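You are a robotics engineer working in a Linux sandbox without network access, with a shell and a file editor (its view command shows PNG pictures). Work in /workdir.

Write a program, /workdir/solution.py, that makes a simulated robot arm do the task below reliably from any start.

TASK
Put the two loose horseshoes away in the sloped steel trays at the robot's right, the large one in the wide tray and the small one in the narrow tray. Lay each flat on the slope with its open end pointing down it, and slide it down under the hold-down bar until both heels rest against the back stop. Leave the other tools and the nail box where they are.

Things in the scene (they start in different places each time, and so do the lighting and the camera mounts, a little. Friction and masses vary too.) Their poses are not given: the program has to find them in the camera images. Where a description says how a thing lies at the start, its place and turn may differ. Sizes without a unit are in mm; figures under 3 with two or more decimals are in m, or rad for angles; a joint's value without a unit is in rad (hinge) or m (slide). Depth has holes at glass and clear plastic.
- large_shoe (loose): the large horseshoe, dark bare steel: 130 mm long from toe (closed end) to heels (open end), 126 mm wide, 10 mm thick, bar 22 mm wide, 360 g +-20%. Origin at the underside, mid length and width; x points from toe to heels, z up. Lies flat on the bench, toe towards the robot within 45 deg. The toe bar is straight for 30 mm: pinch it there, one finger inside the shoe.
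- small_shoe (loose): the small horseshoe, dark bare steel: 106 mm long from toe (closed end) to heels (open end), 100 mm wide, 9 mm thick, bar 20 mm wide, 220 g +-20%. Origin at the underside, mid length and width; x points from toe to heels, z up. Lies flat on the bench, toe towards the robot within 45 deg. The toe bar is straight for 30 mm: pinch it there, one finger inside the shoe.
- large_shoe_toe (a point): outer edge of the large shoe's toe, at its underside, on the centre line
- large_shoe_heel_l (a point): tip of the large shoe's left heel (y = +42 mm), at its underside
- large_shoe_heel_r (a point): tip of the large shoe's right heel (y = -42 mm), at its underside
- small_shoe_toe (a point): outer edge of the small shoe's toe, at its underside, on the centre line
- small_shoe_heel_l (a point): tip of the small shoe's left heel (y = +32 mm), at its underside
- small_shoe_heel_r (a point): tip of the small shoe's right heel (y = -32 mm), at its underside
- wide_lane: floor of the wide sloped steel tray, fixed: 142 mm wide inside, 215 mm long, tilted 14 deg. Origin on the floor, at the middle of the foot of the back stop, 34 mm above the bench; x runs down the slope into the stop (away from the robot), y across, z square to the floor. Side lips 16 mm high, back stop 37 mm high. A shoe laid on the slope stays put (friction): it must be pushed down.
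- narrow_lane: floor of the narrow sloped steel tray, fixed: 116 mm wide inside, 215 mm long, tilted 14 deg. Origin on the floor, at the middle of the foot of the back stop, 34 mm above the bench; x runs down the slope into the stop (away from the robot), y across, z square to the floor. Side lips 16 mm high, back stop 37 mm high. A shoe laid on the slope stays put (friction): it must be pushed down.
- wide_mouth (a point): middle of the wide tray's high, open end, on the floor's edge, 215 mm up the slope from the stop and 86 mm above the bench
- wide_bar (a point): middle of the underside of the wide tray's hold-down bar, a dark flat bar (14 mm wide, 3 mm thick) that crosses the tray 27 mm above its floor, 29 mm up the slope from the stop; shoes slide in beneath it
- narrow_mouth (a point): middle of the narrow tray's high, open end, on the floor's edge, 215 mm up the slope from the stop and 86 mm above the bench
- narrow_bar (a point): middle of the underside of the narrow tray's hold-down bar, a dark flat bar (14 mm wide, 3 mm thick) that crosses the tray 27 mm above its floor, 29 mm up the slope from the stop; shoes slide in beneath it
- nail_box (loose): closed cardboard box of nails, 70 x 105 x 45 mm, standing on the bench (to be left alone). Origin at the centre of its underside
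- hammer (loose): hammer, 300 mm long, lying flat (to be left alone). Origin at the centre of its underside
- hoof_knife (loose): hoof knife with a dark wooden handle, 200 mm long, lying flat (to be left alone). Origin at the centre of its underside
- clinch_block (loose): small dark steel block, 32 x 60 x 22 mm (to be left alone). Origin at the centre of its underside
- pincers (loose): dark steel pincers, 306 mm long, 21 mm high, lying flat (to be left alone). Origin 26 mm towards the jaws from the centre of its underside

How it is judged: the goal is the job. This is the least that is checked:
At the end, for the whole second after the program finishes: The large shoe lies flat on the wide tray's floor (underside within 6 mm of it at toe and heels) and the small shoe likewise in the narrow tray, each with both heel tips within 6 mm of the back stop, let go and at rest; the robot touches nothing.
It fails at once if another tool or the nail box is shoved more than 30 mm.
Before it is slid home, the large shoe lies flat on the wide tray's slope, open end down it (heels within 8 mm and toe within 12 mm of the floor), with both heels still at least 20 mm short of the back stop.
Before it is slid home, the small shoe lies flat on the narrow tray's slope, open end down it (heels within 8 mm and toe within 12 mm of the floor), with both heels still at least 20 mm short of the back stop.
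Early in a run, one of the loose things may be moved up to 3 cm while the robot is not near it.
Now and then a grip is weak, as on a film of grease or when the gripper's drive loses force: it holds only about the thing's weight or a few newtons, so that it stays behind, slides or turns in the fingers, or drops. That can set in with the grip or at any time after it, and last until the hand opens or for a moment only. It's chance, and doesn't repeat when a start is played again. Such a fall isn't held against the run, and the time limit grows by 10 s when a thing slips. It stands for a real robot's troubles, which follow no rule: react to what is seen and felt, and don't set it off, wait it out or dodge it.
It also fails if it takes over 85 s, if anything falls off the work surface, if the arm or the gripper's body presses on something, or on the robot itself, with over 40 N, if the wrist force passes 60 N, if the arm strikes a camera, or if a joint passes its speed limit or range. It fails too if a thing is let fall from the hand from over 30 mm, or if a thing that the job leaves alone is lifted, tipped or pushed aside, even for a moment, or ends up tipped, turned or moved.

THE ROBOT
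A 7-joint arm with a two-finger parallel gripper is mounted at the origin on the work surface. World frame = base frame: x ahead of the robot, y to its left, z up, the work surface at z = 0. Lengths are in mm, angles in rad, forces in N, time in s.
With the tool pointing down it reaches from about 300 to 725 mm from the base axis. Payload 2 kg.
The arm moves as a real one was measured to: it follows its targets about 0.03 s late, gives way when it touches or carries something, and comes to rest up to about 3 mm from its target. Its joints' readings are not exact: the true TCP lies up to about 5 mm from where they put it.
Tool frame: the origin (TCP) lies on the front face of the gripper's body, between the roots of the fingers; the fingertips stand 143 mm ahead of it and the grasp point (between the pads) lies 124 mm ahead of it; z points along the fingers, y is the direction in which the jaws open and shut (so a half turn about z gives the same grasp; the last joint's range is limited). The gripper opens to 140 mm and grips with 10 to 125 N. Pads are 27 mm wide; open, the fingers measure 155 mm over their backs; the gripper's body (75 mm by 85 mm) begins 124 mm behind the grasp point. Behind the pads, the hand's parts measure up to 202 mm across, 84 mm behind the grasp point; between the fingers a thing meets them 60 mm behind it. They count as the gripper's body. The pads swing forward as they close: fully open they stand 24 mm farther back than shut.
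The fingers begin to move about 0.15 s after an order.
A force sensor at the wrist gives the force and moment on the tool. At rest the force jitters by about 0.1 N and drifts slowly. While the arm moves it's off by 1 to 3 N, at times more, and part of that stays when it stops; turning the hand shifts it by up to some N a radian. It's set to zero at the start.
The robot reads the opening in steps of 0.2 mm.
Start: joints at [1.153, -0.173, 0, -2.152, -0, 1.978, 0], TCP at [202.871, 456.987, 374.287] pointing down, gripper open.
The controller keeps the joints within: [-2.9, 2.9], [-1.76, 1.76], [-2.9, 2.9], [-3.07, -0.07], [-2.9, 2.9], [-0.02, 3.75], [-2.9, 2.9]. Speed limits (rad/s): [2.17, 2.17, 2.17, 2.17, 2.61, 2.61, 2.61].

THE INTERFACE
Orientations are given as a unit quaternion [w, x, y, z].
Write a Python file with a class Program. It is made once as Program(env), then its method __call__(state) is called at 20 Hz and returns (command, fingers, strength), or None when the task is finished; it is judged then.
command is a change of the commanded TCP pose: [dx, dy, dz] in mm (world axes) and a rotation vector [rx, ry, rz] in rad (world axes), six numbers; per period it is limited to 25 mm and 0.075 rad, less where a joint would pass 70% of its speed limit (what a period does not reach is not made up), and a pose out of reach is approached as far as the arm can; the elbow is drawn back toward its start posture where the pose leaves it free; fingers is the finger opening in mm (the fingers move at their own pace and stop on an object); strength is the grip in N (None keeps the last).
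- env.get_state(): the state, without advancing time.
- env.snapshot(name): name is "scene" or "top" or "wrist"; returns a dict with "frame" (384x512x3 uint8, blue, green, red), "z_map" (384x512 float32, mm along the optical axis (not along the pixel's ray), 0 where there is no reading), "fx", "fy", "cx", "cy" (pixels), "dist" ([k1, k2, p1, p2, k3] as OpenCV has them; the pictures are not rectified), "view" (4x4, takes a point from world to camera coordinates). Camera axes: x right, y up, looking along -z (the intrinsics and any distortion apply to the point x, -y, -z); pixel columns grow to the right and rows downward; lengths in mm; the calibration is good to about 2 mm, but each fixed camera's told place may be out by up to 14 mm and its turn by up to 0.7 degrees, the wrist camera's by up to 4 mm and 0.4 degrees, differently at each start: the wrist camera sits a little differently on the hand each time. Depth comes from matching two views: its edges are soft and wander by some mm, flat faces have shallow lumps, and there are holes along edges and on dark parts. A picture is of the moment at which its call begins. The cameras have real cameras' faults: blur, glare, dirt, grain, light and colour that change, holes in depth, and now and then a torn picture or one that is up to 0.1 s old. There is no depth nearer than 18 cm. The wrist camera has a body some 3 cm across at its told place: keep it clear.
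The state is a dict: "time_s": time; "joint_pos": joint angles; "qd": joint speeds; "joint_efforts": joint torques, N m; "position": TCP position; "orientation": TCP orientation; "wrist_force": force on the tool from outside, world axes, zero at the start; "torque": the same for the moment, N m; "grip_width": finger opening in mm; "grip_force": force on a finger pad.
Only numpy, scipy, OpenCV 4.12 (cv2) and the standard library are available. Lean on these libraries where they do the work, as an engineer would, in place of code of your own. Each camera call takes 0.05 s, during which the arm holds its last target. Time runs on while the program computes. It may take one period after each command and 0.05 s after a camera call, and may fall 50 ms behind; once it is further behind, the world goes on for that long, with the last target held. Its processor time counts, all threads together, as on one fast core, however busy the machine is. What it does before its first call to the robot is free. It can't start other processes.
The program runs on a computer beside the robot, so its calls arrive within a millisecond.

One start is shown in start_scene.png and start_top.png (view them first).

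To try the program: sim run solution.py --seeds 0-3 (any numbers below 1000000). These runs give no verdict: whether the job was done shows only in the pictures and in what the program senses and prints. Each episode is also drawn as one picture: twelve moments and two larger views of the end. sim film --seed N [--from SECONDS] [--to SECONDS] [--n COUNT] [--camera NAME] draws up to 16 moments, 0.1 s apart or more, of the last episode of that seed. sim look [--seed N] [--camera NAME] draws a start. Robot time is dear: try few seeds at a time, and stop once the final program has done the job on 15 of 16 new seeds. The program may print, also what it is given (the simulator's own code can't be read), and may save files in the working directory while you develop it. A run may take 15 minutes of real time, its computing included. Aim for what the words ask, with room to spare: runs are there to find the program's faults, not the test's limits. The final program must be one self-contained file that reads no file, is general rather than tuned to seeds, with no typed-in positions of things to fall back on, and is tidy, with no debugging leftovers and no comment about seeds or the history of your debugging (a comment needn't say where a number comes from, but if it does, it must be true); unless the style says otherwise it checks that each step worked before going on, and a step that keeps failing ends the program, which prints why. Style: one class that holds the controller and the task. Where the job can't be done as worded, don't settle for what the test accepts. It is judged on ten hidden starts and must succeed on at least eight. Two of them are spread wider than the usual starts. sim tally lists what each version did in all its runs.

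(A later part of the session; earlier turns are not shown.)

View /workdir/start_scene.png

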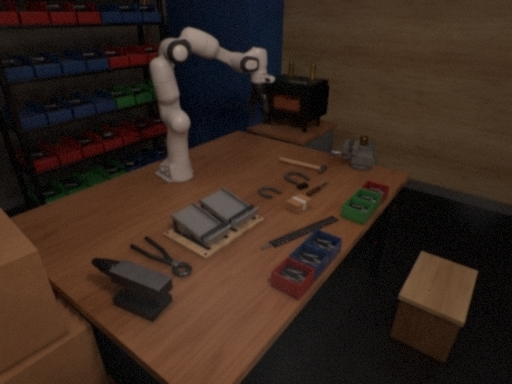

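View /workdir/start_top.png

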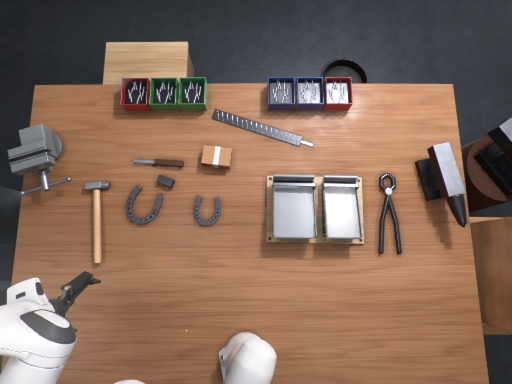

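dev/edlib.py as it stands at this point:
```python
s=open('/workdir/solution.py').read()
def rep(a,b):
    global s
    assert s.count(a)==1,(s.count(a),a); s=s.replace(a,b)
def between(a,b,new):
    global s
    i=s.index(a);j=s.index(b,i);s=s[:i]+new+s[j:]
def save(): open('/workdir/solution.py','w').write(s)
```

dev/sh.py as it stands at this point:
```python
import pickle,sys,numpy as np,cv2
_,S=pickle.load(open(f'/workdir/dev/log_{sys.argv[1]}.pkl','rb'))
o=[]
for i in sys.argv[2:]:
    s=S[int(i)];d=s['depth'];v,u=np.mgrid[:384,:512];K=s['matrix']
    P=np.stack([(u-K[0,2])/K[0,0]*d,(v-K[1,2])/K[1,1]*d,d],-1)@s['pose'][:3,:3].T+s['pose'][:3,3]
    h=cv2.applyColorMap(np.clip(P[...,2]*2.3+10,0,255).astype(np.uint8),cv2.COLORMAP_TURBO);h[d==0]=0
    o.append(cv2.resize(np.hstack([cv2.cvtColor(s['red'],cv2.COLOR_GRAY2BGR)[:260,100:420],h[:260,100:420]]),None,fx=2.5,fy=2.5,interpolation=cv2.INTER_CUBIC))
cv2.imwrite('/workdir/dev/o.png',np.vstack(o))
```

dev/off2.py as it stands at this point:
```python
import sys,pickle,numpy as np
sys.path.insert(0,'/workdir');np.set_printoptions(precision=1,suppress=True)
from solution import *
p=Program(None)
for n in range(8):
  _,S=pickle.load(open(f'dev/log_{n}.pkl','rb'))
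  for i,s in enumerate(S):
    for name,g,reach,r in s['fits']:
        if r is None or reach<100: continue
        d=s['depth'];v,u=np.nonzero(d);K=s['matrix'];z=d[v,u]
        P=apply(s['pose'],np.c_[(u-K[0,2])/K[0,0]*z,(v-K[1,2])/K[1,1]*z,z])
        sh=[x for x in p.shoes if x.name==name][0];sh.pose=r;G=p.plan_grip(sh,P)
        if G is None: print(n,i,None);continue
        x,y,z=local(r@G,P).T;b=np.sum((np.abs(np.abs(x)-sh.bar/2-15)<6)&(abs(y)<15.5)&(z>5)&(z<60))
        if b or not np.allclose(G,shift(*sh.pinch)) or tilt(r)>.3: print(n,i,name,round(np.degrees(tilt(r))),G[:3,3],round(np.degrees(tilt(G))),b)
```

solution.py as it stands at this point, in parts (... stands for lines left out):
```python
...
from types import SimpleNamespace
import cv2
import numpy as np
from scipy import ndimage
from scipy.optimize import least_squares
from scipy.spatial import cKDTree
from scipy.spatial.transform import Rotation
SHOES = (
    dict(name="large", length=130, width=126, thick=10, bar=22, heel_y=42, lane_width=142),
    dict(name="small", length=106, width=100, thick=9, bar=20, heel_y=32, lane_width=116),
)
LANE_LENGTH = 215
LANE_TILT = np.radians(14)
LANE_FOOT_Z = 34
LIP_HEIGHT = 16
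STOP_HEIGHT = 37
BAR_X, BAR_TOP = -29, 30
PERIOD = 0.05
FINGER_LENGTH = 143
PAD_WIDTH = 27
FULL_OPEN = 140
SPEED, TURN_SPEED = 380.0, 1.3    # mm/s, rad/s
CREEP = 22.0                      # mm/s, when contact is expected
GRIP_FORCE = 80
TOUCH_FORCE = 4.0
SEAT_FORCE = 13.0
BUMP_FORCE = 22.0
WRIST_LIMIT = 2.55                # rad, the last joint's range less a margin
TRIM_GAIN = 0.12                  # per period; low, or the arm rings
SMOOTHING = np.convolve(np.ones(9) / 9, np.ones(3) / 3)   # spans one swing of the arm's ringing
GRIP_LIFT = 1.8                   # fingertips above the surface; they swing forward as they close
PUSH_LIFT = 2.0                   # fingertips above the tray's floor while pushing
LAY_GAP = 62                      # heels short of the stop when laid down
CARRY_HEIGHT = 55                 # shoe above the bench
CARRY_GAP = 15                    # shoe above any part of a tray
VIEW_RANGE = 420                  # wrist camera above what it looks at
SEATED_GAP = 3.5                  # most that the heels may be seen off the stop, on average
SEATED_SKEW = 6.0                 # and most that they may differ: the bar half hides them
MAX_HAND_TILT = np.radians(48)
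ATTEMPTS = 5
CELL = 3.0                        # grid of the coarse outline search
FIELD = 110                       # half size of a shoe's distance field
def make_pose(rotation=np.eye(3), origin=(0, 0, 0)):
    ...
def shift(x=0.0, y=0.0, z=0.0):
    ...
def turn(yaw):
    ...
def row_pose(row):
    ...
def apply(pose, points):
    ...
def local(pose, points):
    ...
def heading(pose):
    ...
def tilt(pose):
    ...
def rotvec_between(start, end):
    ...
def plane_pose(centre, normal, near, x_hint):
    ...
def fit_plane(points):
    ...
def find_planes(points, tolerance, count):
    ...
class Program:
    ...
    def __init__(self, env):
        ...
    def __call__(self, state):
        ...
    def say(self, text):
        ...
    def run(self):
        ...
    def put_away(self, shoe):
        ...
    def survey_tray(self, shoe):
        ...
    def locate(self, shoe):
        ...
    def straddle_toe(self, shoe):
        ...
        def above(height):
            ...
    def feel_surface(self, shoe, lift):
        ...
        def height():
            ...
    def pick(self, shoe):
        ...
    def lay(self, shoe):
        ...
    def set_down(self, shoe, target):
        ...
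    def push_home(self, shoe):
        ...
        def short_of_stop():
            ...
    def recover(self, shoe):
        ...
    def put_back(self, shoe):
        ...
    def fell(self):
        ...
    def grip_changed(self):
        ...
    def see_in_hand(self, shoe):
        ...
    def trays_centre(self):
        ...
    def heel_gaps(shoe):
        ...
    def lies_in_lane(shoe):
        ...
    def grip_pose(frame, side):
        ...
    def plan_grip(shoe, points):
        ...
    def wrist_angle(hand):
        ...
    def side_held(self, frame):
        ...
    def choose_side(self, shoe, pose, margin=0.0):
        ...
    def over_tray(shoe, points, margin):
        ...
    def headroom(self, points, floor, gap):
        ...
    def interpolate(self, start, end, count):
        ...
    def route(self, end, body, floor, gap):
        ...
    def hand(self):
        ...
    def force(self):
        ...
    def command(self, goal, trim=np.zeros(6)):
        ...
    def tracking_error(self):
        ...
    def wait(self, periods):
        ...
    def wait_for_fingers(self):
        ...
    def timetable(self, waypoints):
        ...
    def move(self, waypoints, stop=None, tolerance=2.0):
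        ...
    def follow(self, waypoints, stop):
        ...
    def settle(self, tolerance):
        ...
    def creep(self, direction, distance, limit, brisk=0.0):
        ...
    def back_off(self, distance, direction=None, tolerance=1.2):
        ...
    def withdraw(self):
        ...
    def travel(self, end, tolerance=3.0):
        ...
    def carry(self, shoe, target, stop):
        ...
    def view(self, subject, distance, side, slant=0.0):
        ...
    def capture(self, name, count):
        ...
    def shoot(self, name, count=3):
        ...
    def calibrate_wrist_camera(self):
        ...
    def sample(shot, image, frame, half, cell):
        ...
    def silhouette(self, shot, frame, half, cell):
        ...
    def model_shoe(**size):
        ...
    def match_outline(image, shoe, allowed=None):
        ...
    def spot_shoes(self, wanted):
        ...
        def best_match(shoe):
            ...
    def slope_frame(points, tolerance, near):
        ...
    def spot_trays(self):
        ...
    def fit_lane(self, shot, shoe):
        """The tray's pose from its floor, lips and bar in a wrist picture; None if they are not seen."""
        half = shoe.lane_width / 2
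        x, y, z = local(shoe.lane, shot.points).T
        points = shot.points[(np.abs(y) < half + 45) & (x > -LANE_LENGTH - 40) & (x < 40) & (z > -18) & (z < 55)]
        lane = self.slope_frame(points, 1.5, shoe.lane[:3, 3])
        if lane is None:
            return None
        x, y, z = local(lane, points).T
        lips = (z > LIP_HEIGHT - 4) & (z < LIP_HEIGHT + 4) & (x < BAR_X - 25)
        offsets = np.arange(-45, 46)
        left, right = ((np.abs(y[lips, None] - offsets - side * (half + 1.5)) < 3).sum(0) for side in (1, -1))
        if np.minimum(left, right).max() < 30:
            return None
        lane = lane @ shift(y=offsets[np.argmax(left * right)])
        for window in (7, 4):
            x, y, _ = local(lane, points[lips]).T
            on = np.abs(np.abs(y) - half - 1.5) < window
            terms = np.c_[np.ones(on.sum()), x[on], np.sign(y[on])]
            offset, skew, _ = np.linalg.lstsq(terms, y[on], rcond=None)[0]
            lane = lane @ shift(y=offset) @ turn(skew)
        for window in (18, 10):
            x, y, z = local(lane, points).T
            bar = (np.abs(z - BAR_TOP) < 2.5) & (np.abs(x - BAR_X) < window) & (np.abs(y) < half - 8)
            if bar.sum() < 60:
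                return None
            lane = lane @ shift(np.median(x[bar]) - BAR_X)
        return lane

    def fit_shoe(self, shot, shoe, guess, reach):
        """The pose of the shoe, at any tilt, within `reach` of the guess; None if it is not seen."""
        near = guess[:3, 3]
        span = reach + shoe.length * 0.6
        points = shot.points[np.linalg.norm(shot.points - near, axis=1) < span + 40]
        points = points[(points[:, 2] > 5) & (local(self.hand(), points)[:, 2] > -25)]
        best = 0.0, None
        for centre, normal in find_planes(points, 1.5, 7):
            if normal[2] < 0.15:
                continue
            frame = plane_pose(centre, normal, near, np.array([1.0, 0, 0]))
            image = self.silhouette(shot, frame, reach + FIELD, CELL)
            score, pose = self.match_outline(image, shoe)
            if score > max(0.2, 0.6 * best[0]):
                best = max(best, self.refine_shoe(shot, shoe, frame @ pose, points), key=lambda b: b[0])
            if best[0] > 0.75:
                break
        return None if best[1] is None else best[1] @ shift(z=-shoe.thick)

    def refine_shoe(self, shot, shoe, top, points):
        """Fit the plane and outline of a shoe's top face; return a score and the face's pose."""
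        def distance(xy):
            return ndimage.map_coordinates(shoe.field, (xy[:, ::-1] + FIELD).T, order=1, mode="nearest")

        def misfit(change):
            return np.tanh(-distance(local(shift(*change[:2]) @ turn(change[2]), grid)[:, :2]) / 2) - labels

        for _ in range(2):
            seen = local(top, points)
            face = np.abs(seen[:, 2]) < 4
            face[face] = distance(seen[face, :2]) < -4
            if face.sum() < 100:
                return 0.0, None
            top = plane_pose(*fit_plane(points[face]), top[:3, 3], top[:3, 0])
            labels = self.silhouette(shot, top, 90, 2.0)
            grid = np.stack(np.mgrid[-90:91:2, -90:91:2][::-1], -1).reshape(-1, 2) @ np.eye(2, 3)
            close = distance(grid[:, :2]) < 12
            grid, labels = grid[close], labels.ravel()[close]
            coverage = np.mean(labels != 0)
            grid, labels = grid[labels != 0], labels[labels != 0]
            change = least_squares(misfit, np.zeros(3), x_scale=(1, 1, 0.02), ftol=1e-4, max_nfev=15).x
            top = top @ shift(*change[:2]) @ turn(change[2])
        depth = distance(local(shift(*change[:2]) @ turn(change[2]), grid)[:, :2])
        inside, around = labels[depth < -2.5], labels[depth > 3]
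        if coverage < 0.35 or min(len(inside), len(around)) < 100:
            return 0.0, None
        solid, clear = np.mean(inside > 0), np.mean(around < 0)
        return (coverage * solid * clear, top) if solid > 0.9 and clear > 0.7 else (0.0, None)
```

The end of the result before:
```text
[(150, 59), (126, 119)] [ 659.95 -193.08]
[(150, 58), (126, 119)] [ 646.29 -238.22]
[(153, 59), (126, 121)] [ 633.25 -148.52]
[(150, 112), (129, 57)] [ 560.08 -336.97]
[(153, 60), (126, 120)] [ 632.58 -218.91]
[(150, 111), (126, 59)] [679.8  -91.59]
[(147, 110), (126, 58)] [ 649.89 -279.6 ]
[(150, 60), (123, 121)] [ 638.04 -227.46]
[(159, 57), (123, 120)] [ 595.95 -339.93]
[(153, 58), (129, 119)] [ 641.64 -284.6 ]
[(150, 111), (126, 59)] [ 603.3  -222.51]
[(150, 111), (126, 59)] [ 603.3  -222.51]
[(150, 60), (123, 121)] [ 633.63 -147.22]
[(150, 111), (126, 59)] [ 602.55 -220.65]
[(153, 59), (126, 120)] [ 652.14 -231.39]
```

```bash
cd /workdir; sed -n 1,560p solution.py; awk 'length>115' solution.py
```

```text
"""Put two horseshoes away in their sloped trays.

The top camera gives rough places and the wrist camera's depth gives exact
poses. Each shoe is pinched at the toe, laid on the slope, let go, and pushed
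home with the outer finger. Every step is checked by sight or by feel.

Lengths are in mm. Poses are 4x4 matrices. The hand's pose is the tool frame
moved to the fingertips. A "work frame" is a shoe's or a tray's own frame.
"""
from types import SimpleNamespace

import cv2
import numpy as np
from scipy import ndimage
from scipy.optimize import least_squares
from scipy.spatial import cKDTree
from scipy.spatial.transform import Rotation

SHOES = (
    dict(name="large", length=130, width=126, thick=10, bar=22, heel_y=42, lane_width=142),
    dict(name="small", length=106, width=100, thick=9, bar=20, heel_y=32, lane_width=116),
)
LANE_LENGTH = 215
LANE_TILT = np.radians(14)
LANE_FOOT_Z = 34
LIP_HEIGHT = 16
STOP_HEIGHT = 37
BAR_X, BAR_TOP = -29, 30

PERIOD = 0.05
FINGER_LENGTH = 143
PAD_WIDTH = 27
FULL_OPEN = 140
SPEED, TURN_SPEED = 380.0, 1.3    # mm/s, rad/s
CREEP = 22.0                      # mm/s, when contact is expected
GRIP_FORCE = 80
TOUCH_FORCE = 4.0
SEAT_FORCE = 13.0
BUMP_FORCE = 22.0
WRIST_LIMIT = 2.55                # rad, the last joint's range less a margin
TRIM_GAIN = 0.12                  # per period; low, or the arm rings
SMOOTHING = np.convolve(np.ones(9) / 9, np.ones(3) / 3)   # spans one swing of the arm's ringing

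GRIP_LIFT = 1.8                   # fingertips above the surface; they swing forward as they close
PUSH_LIFT = 2.0                   # fingertips above the tray's floor while pushing
LAY_GAP = 62                      # heels short of the stop when laid down
CARRY_HEIGHT = 55                 # shoe above the bench
CARRY_GAP = 15                    # shoe above any part of a tray
VIEW_RANGE = 420                  # wrist camera above what it looks at
SEATED_GAP = 3.5                  # most that the heels may be seen off the stop, on average
SEATED_SKEW = 6.0                 # and most that they may differ: the bar half hides them
MAX_HAND_TILT = np.radians(48)
ATTEMPTS = 5

CELL = 3.0                        # grid of the coarse outline search
FIELD = 110                       # half size of a shoe's distance field


def make_pose(rotation=np.eye(3), origin=(0, 0, 0)):
    pose = np.eye(4)
    pose[:3, :3], pose[:3, 3] = rotation, origin
    return pose


def shift(x=0.0, y=0.0, z=0.0):
    return make_pose(origin=(x, y, z))


def turn(yaw):
    return make_pose(Rotation.from_euler("z", yaw).as_matrix())


def row_pose(row):
    return make_pose(Rotation.from_quat(row[3:]).as_matrix(), row[:3])


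def apply(pose, points):
    return np.asarray(points) @ pose[:3, :3].T + pose[:3, 3]


def local(pose, points):
    return (np.asarray(points) - pose[:3, 3]) @ pose[:3, :3]


def heading(pose):
    return np.arctan2(pose[1, 0], pose[0, 0])


def tilt(pose):
    return np.arccos(np.clip(pose[2, 2], -1, 1))


def rotvec_between(start, end):
    return Rotation.from_matrix(end[:3, :3] @ start[:3, :3].T).as_rotvec()


def plane_pose(centre, normal, near, x_hint):
    """A frame in a plane, with origin closest to `near` and x closest to `x_hint`."""
    x = x_hint - normal * (x_hint @ normal)
    x = x / np.linalg.norm(x)
    return make_pose(np.c_[x, np.cross(normal, x), normal], near - normal * ((near - centre) @ normal))


def fit_plane(points):
    """Centre and upward normal of a plane, with outliers trimmed."""
    kept = points
    for _ in range(4):
        centre = kept.mean(0)
        normal = np.linalg.eigh(np.cov(kept.T))[1][:, 0]
        off = np.abs((points - centre) @ normal)
        kept = points[off <= 3.5 * np.median(off)]
    return centre, normal * np.sign(normal[2])


def find_planes(points, tolerance, count):
    """Yield the main planes among the points, largest first (RANSAC)."""
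    rng = np.random.default_rng(0)
    points = rng.permutation(points[::max(1, len(points) // 5000)])
    for _ in range(count):
        if len(points) < 80:
            return
        near = cKDTree(points).query(points[:80], k=60)[1]
        patches = points[near]
        centres = patches.mean(1)
        spread = patches - centres[:, None]
        normals = np.linalg.eigh(spread.transpose(0, 2, 1) @ spread)[1][:, :, 0]
        inside = np.abs(points @ normals.T - (centres * normals).sum(1)) < tolerance
        inside = inside[:, inside.sum(0).argmax()]
        for _ in range(3):
            if inside.sum() < 40:
                return
            centre, normal = fit_plane(points[inside])
            inside = np.abs((points - centre) @ normal) < tolerance
        yield centre, normal
        points = points[np.abs((points - centre) @ normal) > 1.5 * tolerance]


class Program:
    """Controller and task. The steps are generators that yield one command a period."""

    def __init__(self, env):
        cv2.setNumThreads(1)
        self.shoes = [self.model_shoe(**size) for size in SHOES]
        self.env = env
        self.state = None
        self.goal = None                  # the hand pose being commanded
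        self.home = None                  # the start pose, out of the top camera's way
        self.overview = None              # the latest picture from the top camera
        self.opening = FULL_OPEN
        self.held_width = None            # the opening as gripped, while a shoe is held
        self.camera_fix = np.zeros(3)     # error of the wrist camera's told place, tool axes
        self.camera_place = None          # the wrist camera in the hand's frame
        self.steps = self.run()

    def __call__(self, state):
        self.state = state
        try:
            return next(self.steps, None)
        except RuntimeError as error:
            self.say(f"giving up: {error}")
            return None

    def say(self, text):
        print(f"{self.state['time_s']:5.1f} s  {text}")

    # ------------------------------------------------------------------ task

    def run(self):
        self.goal = self.home = self.hand()
        self.calibrate_wrist_camera()
        self.overview = self.shoot("top", 5)
        self.spot_trays()
        self.spot_shoes(self.shoes)
        for shoe in sorted(self.shoes, key=lambda s: -s.lane[1, 3]):
            yield from self.survey_tray(shoe)
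        # The nearest shoe goes first, so that neither is carried over the other on the bench.
        trays = self.trays_centre()
        self.shoes.sort(key=lambda s: np.linalg.norm(s.pose[:3, 3] - trays))
        while pending := [shoe for shoe in self.shoes if not shoe.seated]:
            yield from self.put_away(pending[0])
        self.say("both shoes are home")

    def put_away(self, shoe):
        """Take the shoe from wherever it lies to the back stop, until it is seen to be there."""
        for attempt in range(ATTEMPTS + 1):
            try:
                yield from self.locate(shoe)
                if shoe.seated:
                    self.say(f"{shoe.name} shoe is home, heel gaps {self.heel_gaps(shoe).round(1)} mm")
                    return
                if attempt == ATTEMPTS:
                    break
                if self.lies_in_lane(shoe):
                    yield from self.straddle_toe(shoe)
                else:
                    yield from self.pick(shoe)
                    yield from self.lay(shoe)
                yield from self.push_home(shoe)
            except RuntimeError as error:
                self.say(f"{shoe.name} shoe: {error}")
                yield from self.recover(shoe)
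        raise RuntimeError(f"the {shoe.name} shoe is not home after {ATTEMPTS} attempts")

    def survey_tray(self, shoe):
        """Measure the shoe's tray with the wrist camera."""
        for attempt in range(3):
            aim = shoe.lane @ shift(-LANE_LENGTH / 2)
            yield from self.view(aim, VIEW_RANGE + 20 + 50 * attempt, self.choose_side(shoe, aim, 0.15))
            lane = self.fit_lane(self.shoot("wrist"), shoe)
            if lane is not None:
                shoe.lane = lane
                return
        raise RuntimeError(f"cannot make out the {shoe.name} shoe's tray")

    def locate(self, shoe):
        """Measure the shoe's pose, searching more widely if it is not where it was last known."""
        for attempt in range(4):
            if attempt == 2:
                if shoe.picked_from is None:
                    shoe.ruled_out.append(shoe.pose)
                else:
                    yield from self.travel(self.home)
                    self.overview = self.shoot("top", 5)
                self.spot_shoes([shoe])
            wider = attempt % 2
            side = self.choose_side(shoe, shoe.pose, 0.15)
            yield from self.view(shoe.pose, VIEW_RANGE + 70 * wider, side, slant=0.3 * wider)
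            shot = self.shoot("wrist")
            pose = self.fit_shoe(shot, shoe, shoe.pose, 110 + 90 * wider)
            if pose is None:
                continue
            moved = np.linalg.norm(pose[:2, 3] - shoe.pose[:2, 3])
            shoe.pose = pose
            if moved > 45:
                yield from self.view(pose, VIEW_RANGE, self.choose_side(shoe, pose, 0.15))
                shot = self.shoot("wrist")
                pose = self.fit_shoe(shot, shoe, pose, 40)
                shoe.pose = shoe.pose if pose is None else pose
            if self.lies_in_lane(shoe):
                lane = self.fit_lane(shot, shoe)
                shoe.lane = shoe.lane if lane is None else lane
            shoe.grip = self.plan_grip(shoe, shot.points)
            gaps = self.heel_gaps(shoe)
            shoe.seated = self.lies_in_lane(shoe) and gaps.mean() < SEATED_GAP and np.ptp(gaps) < SEATED_SKEW
            return
        raise RuntimeError("cannot find it")

    def straddle_toe(self, shoe):
        """Bring the fingers just over the toe bar, one on either side of it."""
        if shoe.grip is None:
            raise RuntimeError("it stands too steeply to be gripped")
        side = self.choose_side(shoe, shoe.pose)

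        def above(height):
            return self.grip_pose(shoe.pose @ shoe.grip @ shift(z=height), side)

        self.opening = shoe.bar + 22
        yield from self.travel(above(55))
        yield from self.wait_for_fingers()
        pose = self.fit_shoe(self.shoot("wrist", 1), shoe, shoe.pose, 45)
        if pose is not None and np.linalg.norm(pose[:3, 3] - shoe.pose[:3, 3]) > 4:
            shoe.pose = pose
            yield from self.move([above(55)])
        yield from self.move([above(shoe.thick + 3)])

    def feel_surface(self, shoe, lift):
        """Lower the open fingers to the surface under the toe, then raise them by `lift`."""
        def height():
            return local(shoe.pose @ shoe.grip, self.hand()[:3, 3])[2]

        if not (yield from self.creep(self.goal[:3, 2], height() + 9, TOUCH_FORCE)):
            yield from self.move([self.goal @ shift(z=-7)])     # the toe is off the ground
        elif height() > shoe.thick - 2:
            raise RuntimeError("a finger came down on something")
        else:
            yield from self.back_off(lift)

    def pick(self, shoe):
        yield from self.straddle_toe(shoe)
        yield from self.feel_surface(shoe, GRIP_LIFT)
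        for self.opening in np.linspace(self.opening, shoe.bar - 4, 7):
            yield from self.wait(1)
        self.opening = 0
        yield from self.wait_for_fingers()
        width, force = self.state["grip_width"], self.state["grip_force"]
        if not -8 < width - shoe.bar < 4 or force < GRIP_FORCE / 3:
            raise RuntimeError(f"bad grip ({width:.1f} mm, {force:.0f} N)")
        self.held_width = width
        shoe.in_hand = np.linalg.inv(self.hand()) @ shoe.pose
        shoe.picked_from = shoe.pose

    def lay(self, shoe):
        """Carry the shoe over its tray, see how it sits in the hand, and lay it on the slope."""
        target = shoe.lane @ shift(-LAY_GAP - shoe.length / 2)
        hover = target @ shift(z=LIP_HEIGHT + CARRY_GAP)
        yield from self.carry(shoe, hover, self.grip_changed)
        if self.grip_changed():
            yield from self.wait(6)
            centre = apply(self.hand(), shoe.in_hand[None, :3, 3])
            if self.fell() or not any(self.over_tray(other, centre, 20)[0] for other in self.shoes):
                raise RuntimeError("it slipped on the way")
            self.say(f"{shoe.name} shoe slipped over the trays but is still held")
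            self.see_in_hand(shoe)
            yield from self.carry(shoe, hover, self.fell)
        if self.fell() or not self.see_in_hand(shoe):
            raise RuntimeError("it is not in the hand")
        yield from self.set_down(shoe, target)
        pose = self.fit_shoe(self.shoot("wrist"), shoe, target, 30)
        if pose is None:
            raise RuntimeError("it is not to be seen on the slope")
        shoe.pose, shoe.grip = pose, shift(*shoe.pinch)
        if not self.lies_in_lane(shoe):
            raise RuntimeError("it does not lie flat in the tray")
        if np.linalg.norm(local(pose, self.hand()[:3, 3])[:2] - shoe.pinch[:2]) > 8:
            raise RuntimeError("its toe is not between the fingers")
        self.say(f"{shoe.name} shoe lies on the slope, {self.heel_gaps(shoe).min():.0f} mm short of the stop")

    def set_down(self, shoe, target):
        """Lower the held shoe until it touches at the target, and let go."""
        shoe.pose = target
        yield from self.move([target @ shift(z=LIP_HEIGHT + 6) @ np.linalg.inv(shoe.in_hand)])
        if not (yield from self.creep(-target[:3, 2], LIP_HEIGHT + 22, TOUCH_FORCE + 1, brisk=12)):
            raise RuntimeError("felt nothing under it")
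        self.held_width = None
        self.opening = shoe.bar + 16
        yield from self.wait_for_fingers()

    def push_home(self, shoe):
        """With the fingers astride the toe bar, push the shoe until the stop is felt."""
        down_slope = shoe.lane[:3, 0]
        square = make_pose(self.grip_pose(shoe.lane, self.side_held(shoe.lane))[:3, :3], self.hand()[:3, 3])
        if np.linalg.norm(rotvec_between(self.goal, square)) > 0.03:
            yield from self.move([square @ shift(z=-3)])
        yield from self.feel_surface(shoe, PUSH_LIFT)

        def short_of_stop():
            return self.opening / 2 - shoe.length - local(shoe.lane, self.hand()[:3, 3])[0]

        way = short_of_stop()
        felt = yield from self.creep(down_slope, way + 28, SEAT_FORCE, brisk=way - 8)
        short = short_of_stop()
        shoe.pose = shoe.lane @ shift(-shoe.length / 2 - max(short, 0))
        yield from self.back_off(6, -down_slope, tolerance=3)
        if not felt or short > 10:
            raise RuntimeError(f"the push did not end at the stop ({short:.0f} mm short)")
        yield from self.withdraw()

    def recover(self, shoe):
        """After a failed step: put down what is still held, and get the hand clear."""
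        if self.held_width is not None:
            shoe.pose = self.hand() @ shoe.in_hand
            yield from self.wait(4)
            if not self.fell():
                self.see_in_hand(shoe)
                yield from self.put_back(shoe)
            self.held_width = None
            for other in self.shoes:
                if np.linalg.norm(other.pose[:2, 3] - shoe.pose[:2, 3]) < other.length:
                    other.seated = False
        self.opening = shoe.bar + 22
        yield from self.wait_for_fingers()
        yield from self.withdraw()

    def put_back(self, shoe):
        """Return a loosely held shoe to where it was picked up, unless it falls first."""
        yield from self.carry(shoe, shoe.picked_from @ shift(z=LIP_HEIGHT + 8), self.fell)
        if self.fell():
            shoe.pose = self.hand() @ shoe.in_hand
        else:
            yield from self.set_down(shoe, shoe.picked_from)

    def fell(self):
        return self.state["grip_width"] < 3

    def grip_changed(self):
        return (abs(self.state["grip_width"] - self.held_width) > 2
                or self.state["grip_force"] < GRIP_FORCE / 4)

    def see_in_hand(self, shoe):
        hand = self.hand()
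        pose = self.fit_shoe(self.shoot("wrist", 2), shoe, hand @ shoe.in_hand, 40)
        if pose is None or np.linalg.norm(apply(pose, shoe.pinch) - hand[:3, 3]) > 22:
            return False
        shoe.in_hand = np.linalg.inv(hand) @ pose
        return True

    # -------------------------------------------------------------- geometry

    def trays_centre(self):
        return np.mean([apply(shoe.lane, (-LANE_LENGTH / 2, 0, 0)) for shoe in self.shoes], axis=0)

    @staticmethod
    def heel_gaps(shoe):
        return -local(shoe.lane, apply(shoe.pose, shoe.heels))[:, 0]

    @staticmethod
    def lies_in_lane(shoe):
        """Whether the shoe lies flat between its tray's lips, open end down the slope."""
        pose = np.linalg.inv(shoe.lane) @ shoe.pose
        x, y, z = apply(pose, shoe.centre_line).T
        return (np.abs(z).max() < 4.5 and abs(heading(pose)) < np.radians(12)
                and np.abs(y).max() < shoe.lane_width / 2 and x.max() < 8 and x.min() > -LANE_LENGTH)

    @staticmethod
    def grip_pose(frame, side):
        """The hand pointing down a work frame's z with the jaws along x; `side` picks the half turn."""
        return frame @ make_pose([[0, -side, 0], [-side, 0, 0], [0, 0, -1]])

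    @staticmethod
    def plan_grip(shoe, points):
        """The frame, in the shoe's own, to pinch its toe in; None if it stands too steeply.

        Square and in the middle of the toe, unless the shoe leans or the points
        are in the fingers' way: then rolled towards upright, or further along the bar.
        """
        points = points[np.linalg.norm(points - apply(shoe.pose, shoe.pinch), axis=1) < 70]
        lean = np.arctan2(shoe.pose[2, 1], shoe.pose[2, 2])
        options = []
        for roll in -np.sign(lean) * np.radians([0, 15, 30, 40]):
            for along in (0, -6, 6, -12, 12):
                rolled = make_pose(Rotation.from_euler("x", roll).as_matrix(), (0, along, shoe.thick / 2))
                grip = shift(*shoe.pinch) @ rolled @ shift(z=-shoe.thick / 2)
                if tilt(shoe.pose @ grip) < MAX_HAND_TILT:
                    x, y, z = local(shoe.pose @ grip, points).T
                    swept = (np.abs(np.abs(x) - shoe.bar / 2 - 15) < 6) & (np.abs(y) < PAD_WIDTH / 2 + 2)
                    blocked = np.sum(swept & (z > shoe.thick / 2))
                    options.append((3 * blocked + abs(along) + 30 * abs(roll), grip))
        return min(options, key=lambda option: option[0])[1] if options else None

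    @staticmethod
    def wrist_angle(hand):
        """Roughly the last joint's angle at this hand pose."""
        angle = np.arctan2(hand[1, 3], hand[0, 3]) - heading(hand)
        return (angle + np.pi) % (2 * np.pi) - np.pi

    def side_held(self, frame):
        """Which of the two half turns in a work frame is nearer to the hand's present one."""
        return -1 if self.goal[:3, 1] @ frame[:3, 0] > 0 else 1

    def choose_side(self, shoe, pose, margin=0.0):
        """The half turn that lets the last joint reach both pose and tray; the present one if it does."""
        strain = {side: max(abs(self.wrist_angle(self.grip_pose(frame @ shift(*shoe.pinch), side)))
                            for frame in (pose, shoe.lane @ shift(-LANE_LENGTH / 2)))
                  for side in (1, -1)}
        side = self.side_held(pose)
        return side if strain[side] < max(WRIST_LIMIT - margin, strain[-side]) else -side

    @staticmethod
    def over_tray(shoe, points, margin):
        x, y, _ = local(shoe.lane, points).T
        return (np.abs(y) < shoe.lane_width / 2 + margin) & (x > -LANE_LENGTH - margin) & (x < margin)

    def headroom(self, points, floor, gap):
        """How far the points must rise to be `floor` above the bench and `gap` above the trays."""
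        need = floor - points[:, 2]
        for shoe in self.shoes:
            x, _, z = local(shoe.lane, points).T
            top = np.where(x > BAR_X - 20, STOP_HEIGHT, LIP_HEIGHT)
            need = np.where(self.over_tray(shoe, points, 28), np.maximum(need, top + gap - z), need)
        return need.max()

    def interpolate(self, start, end, count):
        """Hand poses on a straight line, turning the way that keeps the last joint in range."""
        ends = []
        for pose in (start, end):
            yaw = np.arctan2(pose[1, 3], pose[0, 3]) - self.wrist_angle(pose)
            upright = make_pose(Rotation.from_euler("xz", [np.pi, yaw]).as_matrix())
            ends.append(np.r_[pose[:3, 3], yaw, rotvec_between(upright, pose)])
        rows = np.linspace(*ends, count)
        upright = Rotation.from_euler("xz", np.c_[np.full(count, np.pi), rows[:, 3]])
        rotations = (Rotation.from_rotvec(rows[:, 4:]) * upright).as_matrix()
        return [make_pose(rotation, row[:3]) for rotation, row in zip(rotations, rows)]

    def route(self, end, body, floor, gap):
        """Waypoints to `end` that keep `body` (points in the hand's frame) clear but low."""
        poses = self.interpolate(self.goal, end, 25)
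        places = np.array([pose[:3, 3] for pose in poses])
        least = places[:, 2] + [self.headroom(apply(pose, body), floor, gap) for pose in poses]
        least[[0, -1]] = np.maximum(least[[0, -1]], places[[0, -1], 2])
        apart = np.linalg.norm(places[:, None, :2] - places[None, :, :2], axis=2)
        heights = (least - 0.6 * np.maximum(apart - 45, 0)).max(1)
        return [shift(z=z - pose[2, 3]) @ pose for z, pose in zip(heights, poses)] + [end]

    # ---------------------------------------------------------------- motion

    def hand(self):
        w, x, y, z = self.state["orientation"]
        tool = make_pose(Rotation.from_quat([x, y, z, w]).as_matrix(), self.state["position"])
        return tool @ shift(z=FINGER_LENGTH)

    def force(self):
        return np.array(self.state["wrist_force"])

    def command(self, goal, trim=np.zeros(6)):
        """The command that takes the hand's target to `goal`, plus a trim against tracking error."""
        to_tool = shift(z=-FINGER_LENGTH)
        change = np.r_[(goal @ to_tool - self.goal @ to_tool)[:3, 3], rotvec_between(self.goal, goal)]
        self.goal = goal
        return change + trim, self.opening, GRIP_FORCE

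    def tracking_error(self):
        """What the TCP lacks of its goal: a shift and a rotation vector."""
        hand = self.hand()
        tool = self.goal @ shift(z=-FINGER_LENGTH)
        return np.r_[tool[:3, 3] - self.state["position"], rotvec_between(hand, self.goal)]

    def wait(self, periods):
        for _ in range(periods):
            yield self.command(self.goal)

    def wait_for_fingers(self):
        widths = []
        while len(widths) < 50:
            widths.append(self.state["grip_width"])
            stalled = len(widths) > 7 and np.ptp(widths[-4:]) < 0.3
            if stalled or abs(widths[-1] - self.opening) < 1.5:
                return
            yield from self.wait(1)

    def timetable(self, waypoints):
        """One row (place, quaternion) a period along the waypoints, smoothed, slow at sharp corners."""
        poses = [self.goal] + list(waypoints)
        places = np.array([pose[:3, 3] for pose in poses])
        quats = Rotation.from_matrix([pose[:3, :3] for pose in poses]).as_quat()
        quats[1:] *= np.cumprod(np.sign((quats[1:] * quats[:-1]).sum(1)))[:, None]
        rows, times, previous = [np.r_[places[0], quats[0]]], [0.0], np.zeros(3)
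        for place, quat in zip(places[1:], quats[1:]):
            leg, angle = place - rows[-1][:3], 2 * np.linalg.norm(quat - rows[-1][3:])
            sizes = np.linalg.norm(leg) * np.linalg.norm(previous)
            if sizes > 20 and leg @ previous < 0.6 * sizes:
                rows.append(rows[-1])
                times.append(times[-1] + 0.28)
            rows.append(np.r_[place, quat])
            times.append(times[-1] + np.hypot(np.linalg.norm(leg) / SPEED, angle / TURN_SPEED) + 1e-6)
            previous = leg
        ticks = np.arange(2 - len(SMOOTHING), times[-1] / PERIOD + len(SMOOTHING)) * PERIOD
        return np.array([np.convolve(np.interp(ticks, times, column), SMOOTHING, "valid")
                         for column in np.transpose(rows)]).T

    def move(self, waypoints, stop=None, tolerance=2.0):
        """Follow the waypoints and settle; brake and return early if `stop()` becomes true."""
        if (yield from self.follow(waypoints, stop)):
            yield from self.wait(1)
            error = self.tracking_error()
            if np.linalg.norm(error[:3]) > 12 or np.linalg.norm(error[3:]) > 0.06:
                self.goal = self.hand()       # the controller cut the motion short: make it up
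                yield from self.follow(waypoints[-1:], stop)
            yield from self.settle(tolerance)

    def follow(self, waypoints, stop):
        """Play the waypoints' timetable, guarded by force; return whether it ran to its end."""
        rows = self.timetable(waypoints)
        at_rest = self.force()
        for index, row in enumerate(rows):
            if np.linalg.norm(self.force() - at_rest) > BUMP_FORCE:
                yield self.command(self.hand())
                raise RuntimeError("the hand bumped into something")
            yield self.command(row_pose(row))
            if stop and stop():
                ahead = rows[min(index + 2, len(rows) - 1)]
```

```bash
cd /workdir; cat > dev/ed6.py <<'E'
from edlib import *
rep("CARRY_HEIGHT = 55                 # shoe above the bench","CARRY_HEIGHT = 60                 # shoe above the bench: clears the nail box")
rep('''        for attempt in range(ATTEMPTS + 1):
            try:
                yield from self.locate(shoe)
''','''        failed = False
        for attempt in range(ATTEMPTS + 1):
            try:
                if failed:
                    yield from self.recover(shoe)
                    failed = False
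                yield from self.locate(shoe)
''')
rep('''{error}")
                yield from self.recover(shoe)
''','''{error}")
                failed = True
''')
rep('''        for self.opening in np.linspace(self.opening, shoe.bar - 4, 7):
            yield from self.wait(1)
''','''        for opening in np.linspace(self.opening, shoe.bar - 4, 7):     # gently up to the bar
            self.opening = opening
            yield from self.wait(1)
''')
rep('''    def pick(self, shoe):
''','''    def pick(self, shoe):
        """Pinch the toe bar, and check the grip by its width and force."""
''')
rep('''    def see_in_hand(self, shoe):
''','''    def see_in_hand(self, shoe):
        """Measure how the shoe sits in the hand; return whether it is seen there."""
''')
rep('''    def fell(self):
''','''    def fell(self):
        """Whether the fingers have closed on nothing."""
''')
rep('''    def grip_changed(self):
''','''    def grip_changed(self):
        """Whether the held shoe has moved between the fingers, or the grip has weakened."""
''')
save()
E
python3 dev/ed6.py; sim run solution.py --seeds 10 | cut -c1-140; sim run solution.py --seeds 100-107 | tee dev/f1.txt | cut -c1-140
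```

```text
seed 10: ran (46.91 s, 3.76 s of it while the program computed)
  peaks (forces smoothed over 0.04 s; joint_speed as a share of its limit): {'wrist_N': 14.32, 'joint_speed': 0.51}
  printed:
     18.6 s  large shoe lies on the slope, 62 mm short of the stop
     24.3 s  large shoe is home, heel gaps [0.7 0.4] mm
     39.8 s  small shoe lies on the slope, 62 mm short of the stop
     45.4 s  small shoe is home, heel gaps [1.  0.5] mm
     45.4 s  both shoes are home
seed 10 drawn, picture: /workdir/pics/film_18_10.png
1 run
seed 100: ran (9.76 s, 0.26 s of it while the program computed)
  peaks (forces smoothed over 0.04 s; joint_speed as a share of its limit): {'wrist_N': 2.31, 'joint_speed': 0.47}
  printed:
      8.5 s  giving up: cannot make out the small shoe's tray
seed 101: ran (53.23 s, 3.98 s of it while the program computed)
  peaks (forces smoothed over 0.04 s; joint_speed as a share of its limit): {'wrist_N': 14.19, 'joint_speed': 0.52}
  printed:
     17.9 s  large shoe lies on the slope, 61 mm short of the stop
     23.7 s  large shoe is home, heel gaps [1.2 1.2] mm
     32.8 s  small shoe: bad grip (23.4 mm, 6 N)
     45.6 s  small shoe lies on the slope, 63 mm short of the stop
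     51.7 s  small shoe is home, heel gaps [0.9 1.3] mm
     51.7 s  both shoes are home
seed 102: ran (47.03 s, 3.08 s of it while the program computed)
  peaks (forces smoothed over 0.04 s; joint_speed as a share of its limit): {'wrist_N': 15.24, 'joint_speed': 0.57}
  printed:
     19.0 s  small shoe lies on the slope, 63 mm short of the stop
     25.1 s  small shoe is home, heel gaps [0.3 0.2] mm
     39.8 s  large shoe lies on the slope, 63 mm short of the stop
     45.5 s  large shoe is home, heel gaps [0.3 1.3] mm
     45.5 s  both shoes are home
seed 103: ran (46.56 s, 3.16 s of it while the program computed)
  peaks (forces smoothed over 0.04 s; joint_speed as a share of its limit): {'wrist_N': 14.56, 'joint_speed': 0.47}
  printed:
     17.8 s  small shoe lies on the slope, 63 mm short of the stop
     23.5 s  small shoe is home, heel gaps [0.7 1.2] mm
     38.9 s  large shoe lies on the slope, 62 mm short of the stop
     45.0 s  large shoe is home, heel gaps [1.3 2.4] mm
     45.0 s  both shoes are home
seed 104: ran (45.21 s, 3.51 s of it while the program computed)
  peaks (forces smoothed over 0.04 s; joint_speed as a share of its limit): {'wrist_N': 14.1, 'joint_speed': 0.56}
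  printed:
     16.3 s  large shoe lies on the slope, 61 mm short of the stop
     21.8 s  large shoe is home, heel gaps [1.1 0.8] mm
     37.2 s  small shoe lies on the slope, 63 mm short of the stop
     43.6 s  small shoe is home, heel gaps [0.4 0.1] mm
     43.6 s  both shoes are home
seed 105: ran (45.35 s, 3.65 s of it while the program computed)
  peaks (forces smoothed over 0.04 s; joint_speed as a share of its limit): {'wrist_N': 14.05, 'joint_speed': 0.64}
  printed:
     17.0 s  small shoe lies on the slope, 63 mm short of the stop
     22.6 s  small shoe is home, heel gaps [0.1 0.3] mm
     37.5 s  large shoe lies on the slope, 63 mm short of the stop
     43.8 s  large shoe is home, heel gaps [0.2 1.2] mm
     43.8 s  both shoes are home
seed 106: ran (54.95 s, 3.95 s of it while the program computed)
  peaks (forces smoothed over 0.04 s; joint_speed as a share of its limit): {'wrist_N': 15.92, 'joint_speed': 0.5}
  printed:
     19.5 s  small shoe lies on the slope, 63 mm short of the stop
     25.1 s  small shoe is home, heel gaps [0.9 0. ] mm
     34.3 s  large shoe: bad grip (23.0 mm, 17 N)
     47.4 s  large shoe lies on the slope, 61 mm short of the stop
     53.4 s  large shoe is home, heel gaps [0.6 3.6] mm
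     53.4 s  both shoes are home
seed 107: ran (60.08 s, 4.23 s of it while the program computed)
  peaks (forces smoothed over 0.04 s; joint_speed as a share of its limit): {'wrist_N': 14.47, 'joint_speed': 0.54}
  printed:
     17.4 s  large shoe lies on the slope, 61 mm short of the stop
     23.2 s  large shoe is home, heel gaps [0.7 0.8] mm
     33.7 s  small shoe: it slipped on the way
     52.3 s  small shoe lies on the slope, 63 mm short of the stop
     58.5 s  small shoe is home, heel gaps [0.7 0.6] mm
     58.5 s  both shoes are home
seed 100 drawn, picture: /workdir/pics/film_26_100.png
seed 101 drawn, picture: /workdir/pics/film_26_101.png
seed 102 drawn, picture: /workdir/pics/film_26_102.png
seed 103 drawn, picture: /workdir/pics/film_26_103.png
seed 104 drawn, picture: /workdir/pics/film_26_104.png
seed 105 drawn, picture: /workdir/pics/film_26_105.png
seed 106 drawn, picture: /workdir/pics/film_26_106.png
seed 107 drawn, picture: /workdir/pics/film_26_107.png
8 run
```

```bash
cd /workdir; python3 dev/mk.py; sim run dev/trial.py --seeds 100; python3 dev/sh.py 14 1 2
```

View /workdir/pics/film_26_100.png

View /workdir/dev/o.png

```text
seed 100: ran (9.72 s, 0.22 s of it while the program computed)
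  peaks (forces smoothed over 0.04 s; joint_speed as a share of its limit): {'wrist_N': 2.31, 'joint_speed': 0.47}
  printed:
      3.9 s    [1] lane [ 686.2 -153.7   33.9] yaw -21.1 tilt 14.0 | vs guess [-11.2   9.8  -2.9] yaw 1.2 tilt 0.2
      5.9 s    [2] lane None
      7.5 s    [3] lane None
      8.4 s    [4] lane None
      8.4 s  giving up: cannot make out the small shoe's tray
    log 14 fix [-1.9  0.5  0. ] q7 [-1.6  0. ]
seed 100 drawn, picture: /workdir/pics/film_27_100.png
1 run
```

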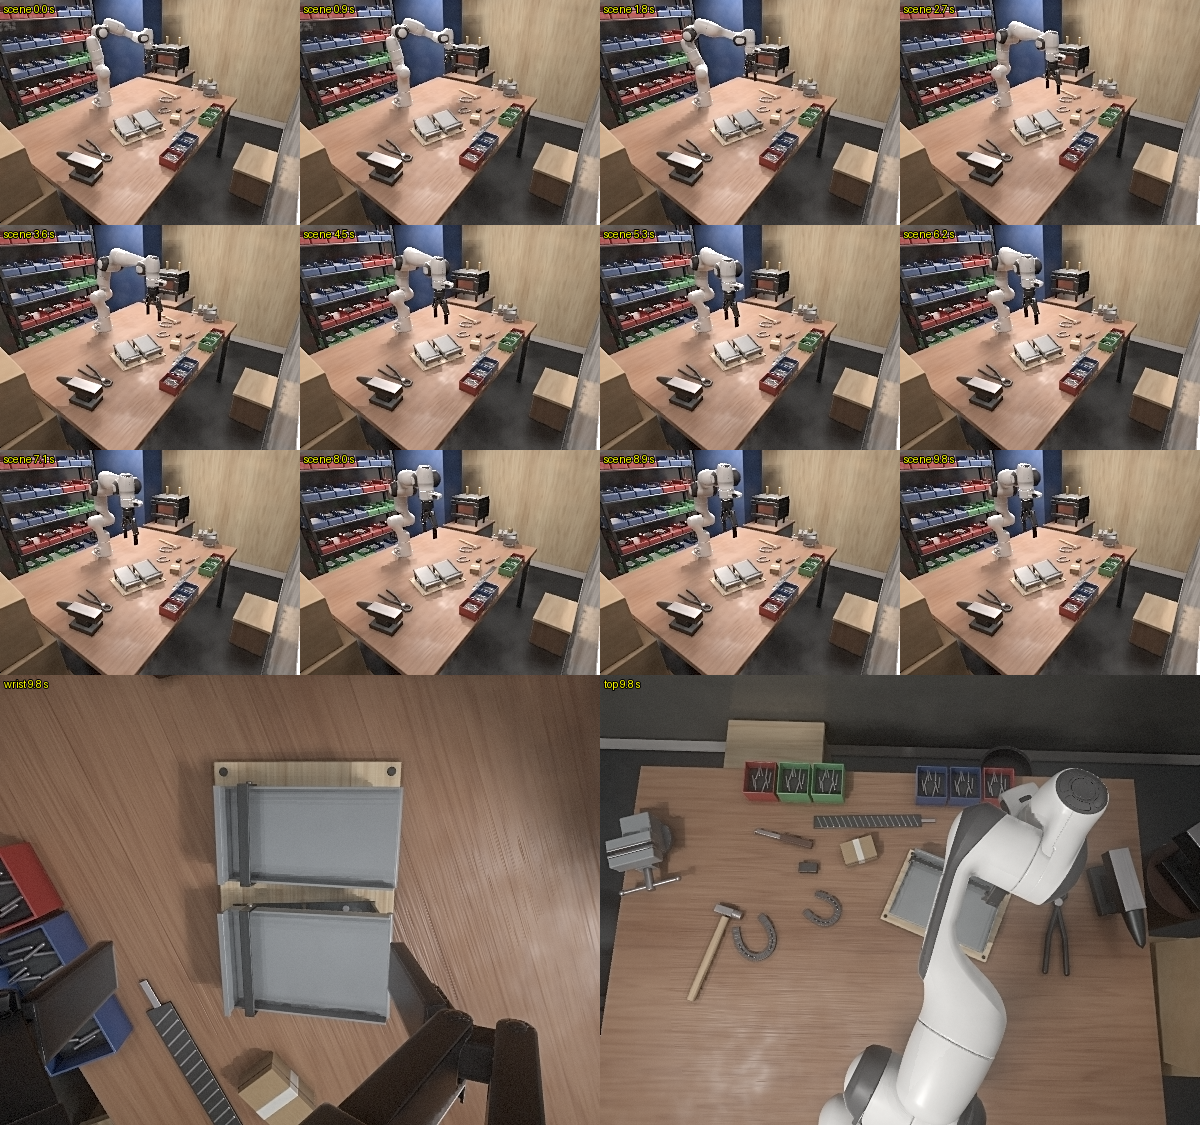

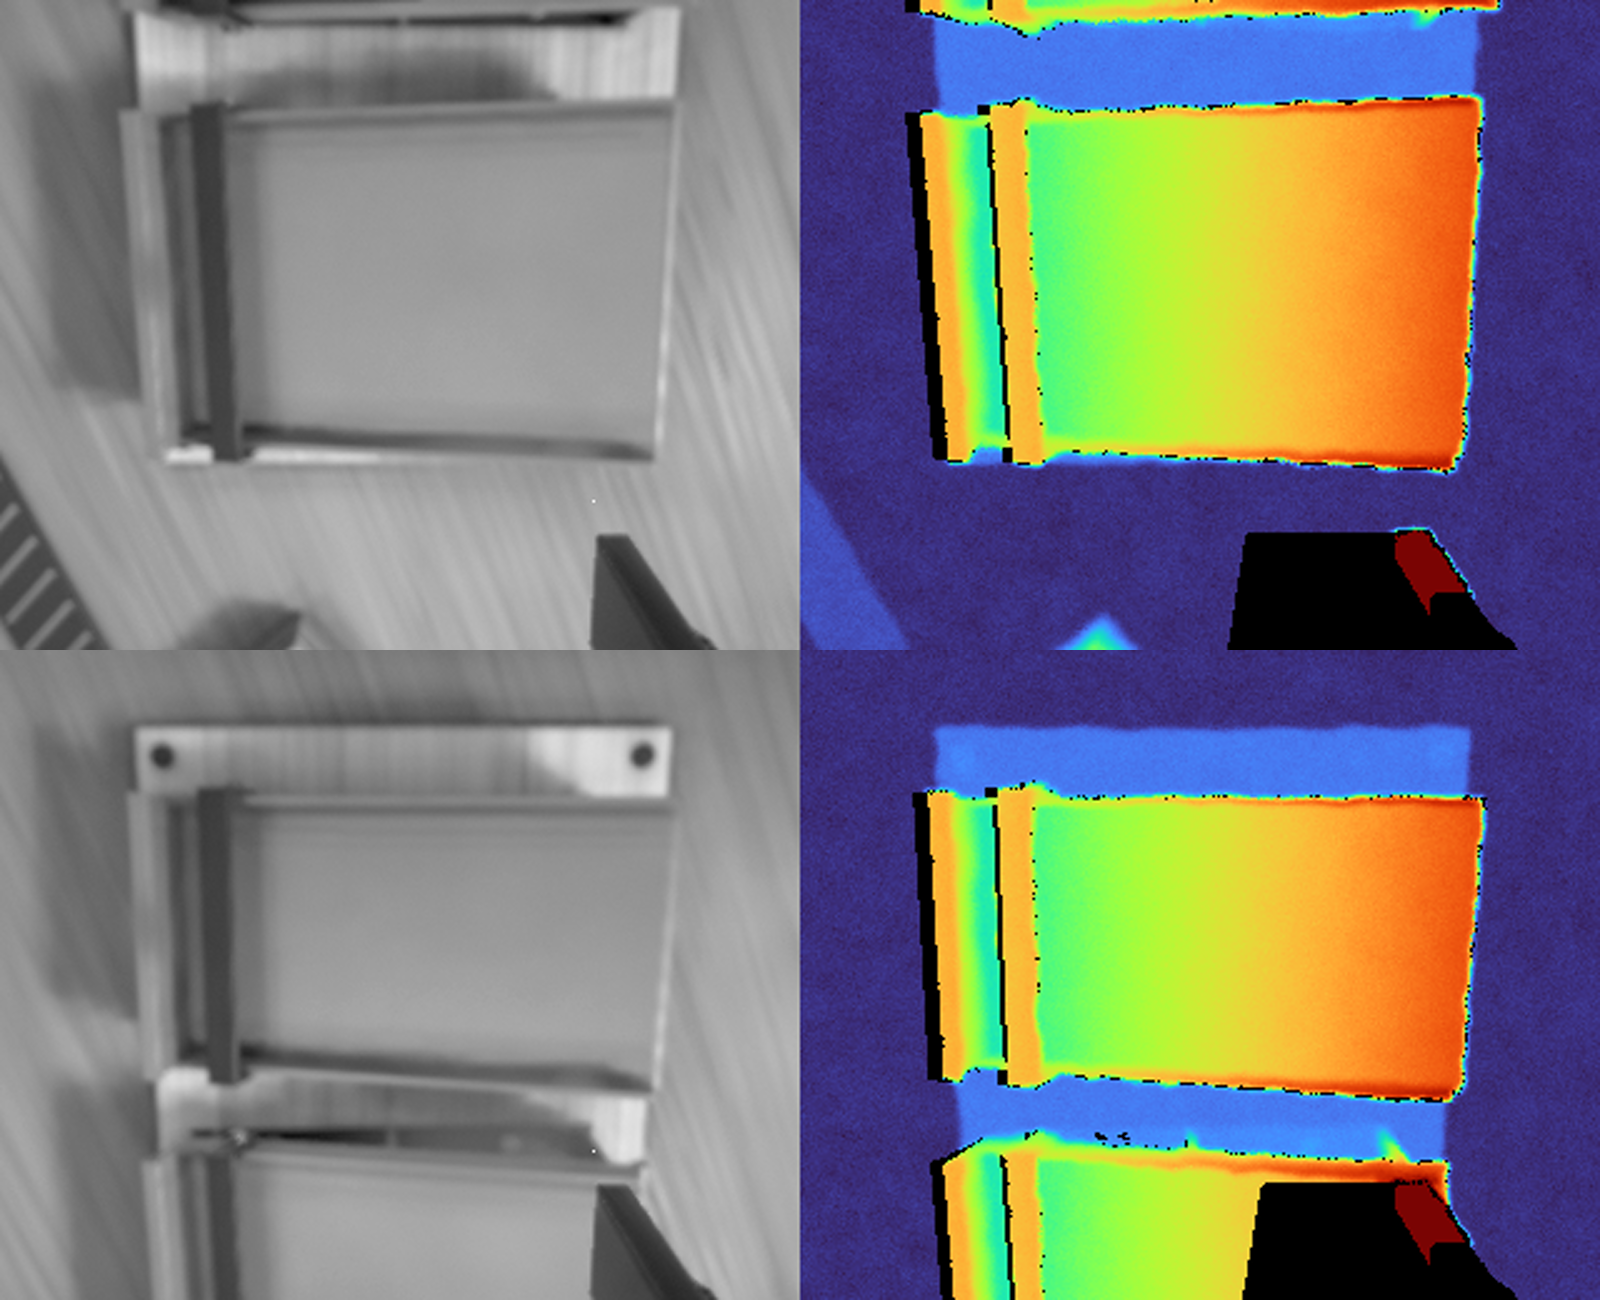

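```bash
cd /workdir; cp solution.py dev/old.py; cat > dev/ed7.py <<'E'
from edlib import *
between("        x, y, z = local(lane, points).T\n        lips =","        for window in (18, 10):",'''        for _ in range(2):
            correction = self.centre_on_lips(shot, lane, half + LIP_THICK)
            if correction is None:
                return None
            lane = lane @ correction
''')
rep("LIP_HEIGHT = 16\n","LIP_HEIGHT, LIP_THICK = 16, 3\n")
rep("    def fit_shoe(",'''    def centre_on_lips(self, shot, lane, half):
        """The shift and turn that centre a tray's frame between the drop-offs at its lips' outer edges."""
        middle, size = -125, 130
        seen, expected = self.sample(shot, shot.depth, lane @ shift(middle, 0, LIP_HEIGHT), size, 1.0)
        beyond = seen - expected
        tray = np.select([(seen == 0) | (beyond < -25), beyond < 2 * LIP_HEIGHT], [0.0, 1.0], -1.0)
        along = np.arange(-70, 71, 10)
        strips = ndimage.uniform_filter1d(tray, 10, axis=1)[:, size + along]
        rise = ndimage.gaussian_filter1d(strips, 3, axis=0, order=1) * 3 * np.sqrt(np.pi / 2)   # 1 at an edge
        offsets = np.arange(-45, 46)
        right, left = rise[size + offsets - half], -rise[size + offsets + half]
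        response = np.maximum(left, 0) * np.maximum(right, 0)
        clear = response.max(0) > 0.25
        if clear.sum() < 6:
            return None
        centres = offsets @ response[:, clear] ** 3 / (response[:, clear] ** 3).sum(0)
        skew, offset = theilslopes(centres, middle + along[clear], method="joint")[:2]
        return shift(y=offset) @ turn(skew)

    def fit_shoe(''')
rep("from scipy.spatial.transform import Rotation\n","from scipy.spatial.transform import Rotation\nfrom scipy.stats import theilslopes\n")
save()
E
python3 dev/ed7.py; cat > dev/off6.py <<'E'
import sys,pickle,numpy as np,glob,time
sys.path.insert(0,'/workdir');np.set_printoptions(precision=1,suppress=True,linewidth=200)
from solution import *
import old
p=Program(None);o=old.Program(None)
def mk(s):
    dd=s['depth'];v,u=np.nonzero(dd);K=s['matrix'];z=dd[v,u]
    return SimpleNamespace(depth=dd,red=s['red'].astype(np.float32),matrix=K,pose=s['pose'],points=apply(s['pose'],np.c_[(u-K[0,2])/K[0,0]*z,(v-K[1,2])/K[1,1]*z,z]))
def d(a,b):
    if a is None or b is None: return (a is not None,b is not None)
    m=np.linalg.inv(a@shift(-120))@b@shift(-120);return np.r_[m[:2,3],np.degrees(heading(m))]
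for n in [0,1,2,3,4,5,9,10,11,12,13,14]:
    _,S=pickle.load(open(f'dev/log_{n}.pkl','rb'));p.overview=mk(S[0]);p.spot_trays();L=[]
    for i,sh in enumerate(sorted(p.shoes,key=lambda s:-s.lane[1,3])):
        shot=mk(S[i+1]);a=o.fit_lane(shot,sh);b=p.fit_lane(shot,sh);sh.lane=b;L.append(b)
        out=[d(a,b)]
        for j,s in enumerate(S[3:]):
            if (n==14 and i==1) or any(f[0]==sh.name and f[2]>100 and f[3] is not None and np.linalg.norm(f[3][:3,3]-b[:3,3])<70 for f in s['fits']): out.append(d(b,p.fit_lane(mk(s),sh)))
        print(n,sh.name,'old/new',out[0],'later',*out[1:])
    print('    pair',d(*L))
E
OMP_NUM_THREADS=1 python3 dev/off6.py
```

```text
Traceback (most recent call last):
  File "/workdir/dev/off6.py", line 15, in <module>
    shot=mk(S[i+1]);a=o.fit_lane(shot,sh);b=p.fit_lane(shot,sh);sh.lane=b;L.append(b)
                                            ~~~~~~~~~~^^^^^^^^^
  File "/workdir/solution.py", line 825, in fit_lane
    correction = self.centre_on_lips(shot, lane, half + LIP_THICK)
  File "/workdir/solution.py", line 847, in centre_on_lips
    right, left = rise[size + offsets - half], -rise[size + offsets + half]
                  ~~~~^^^^^^^^^^^^^^^^^^^^^^^
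IndexError: arrays used as indices must be of integer (or boolean) type
```

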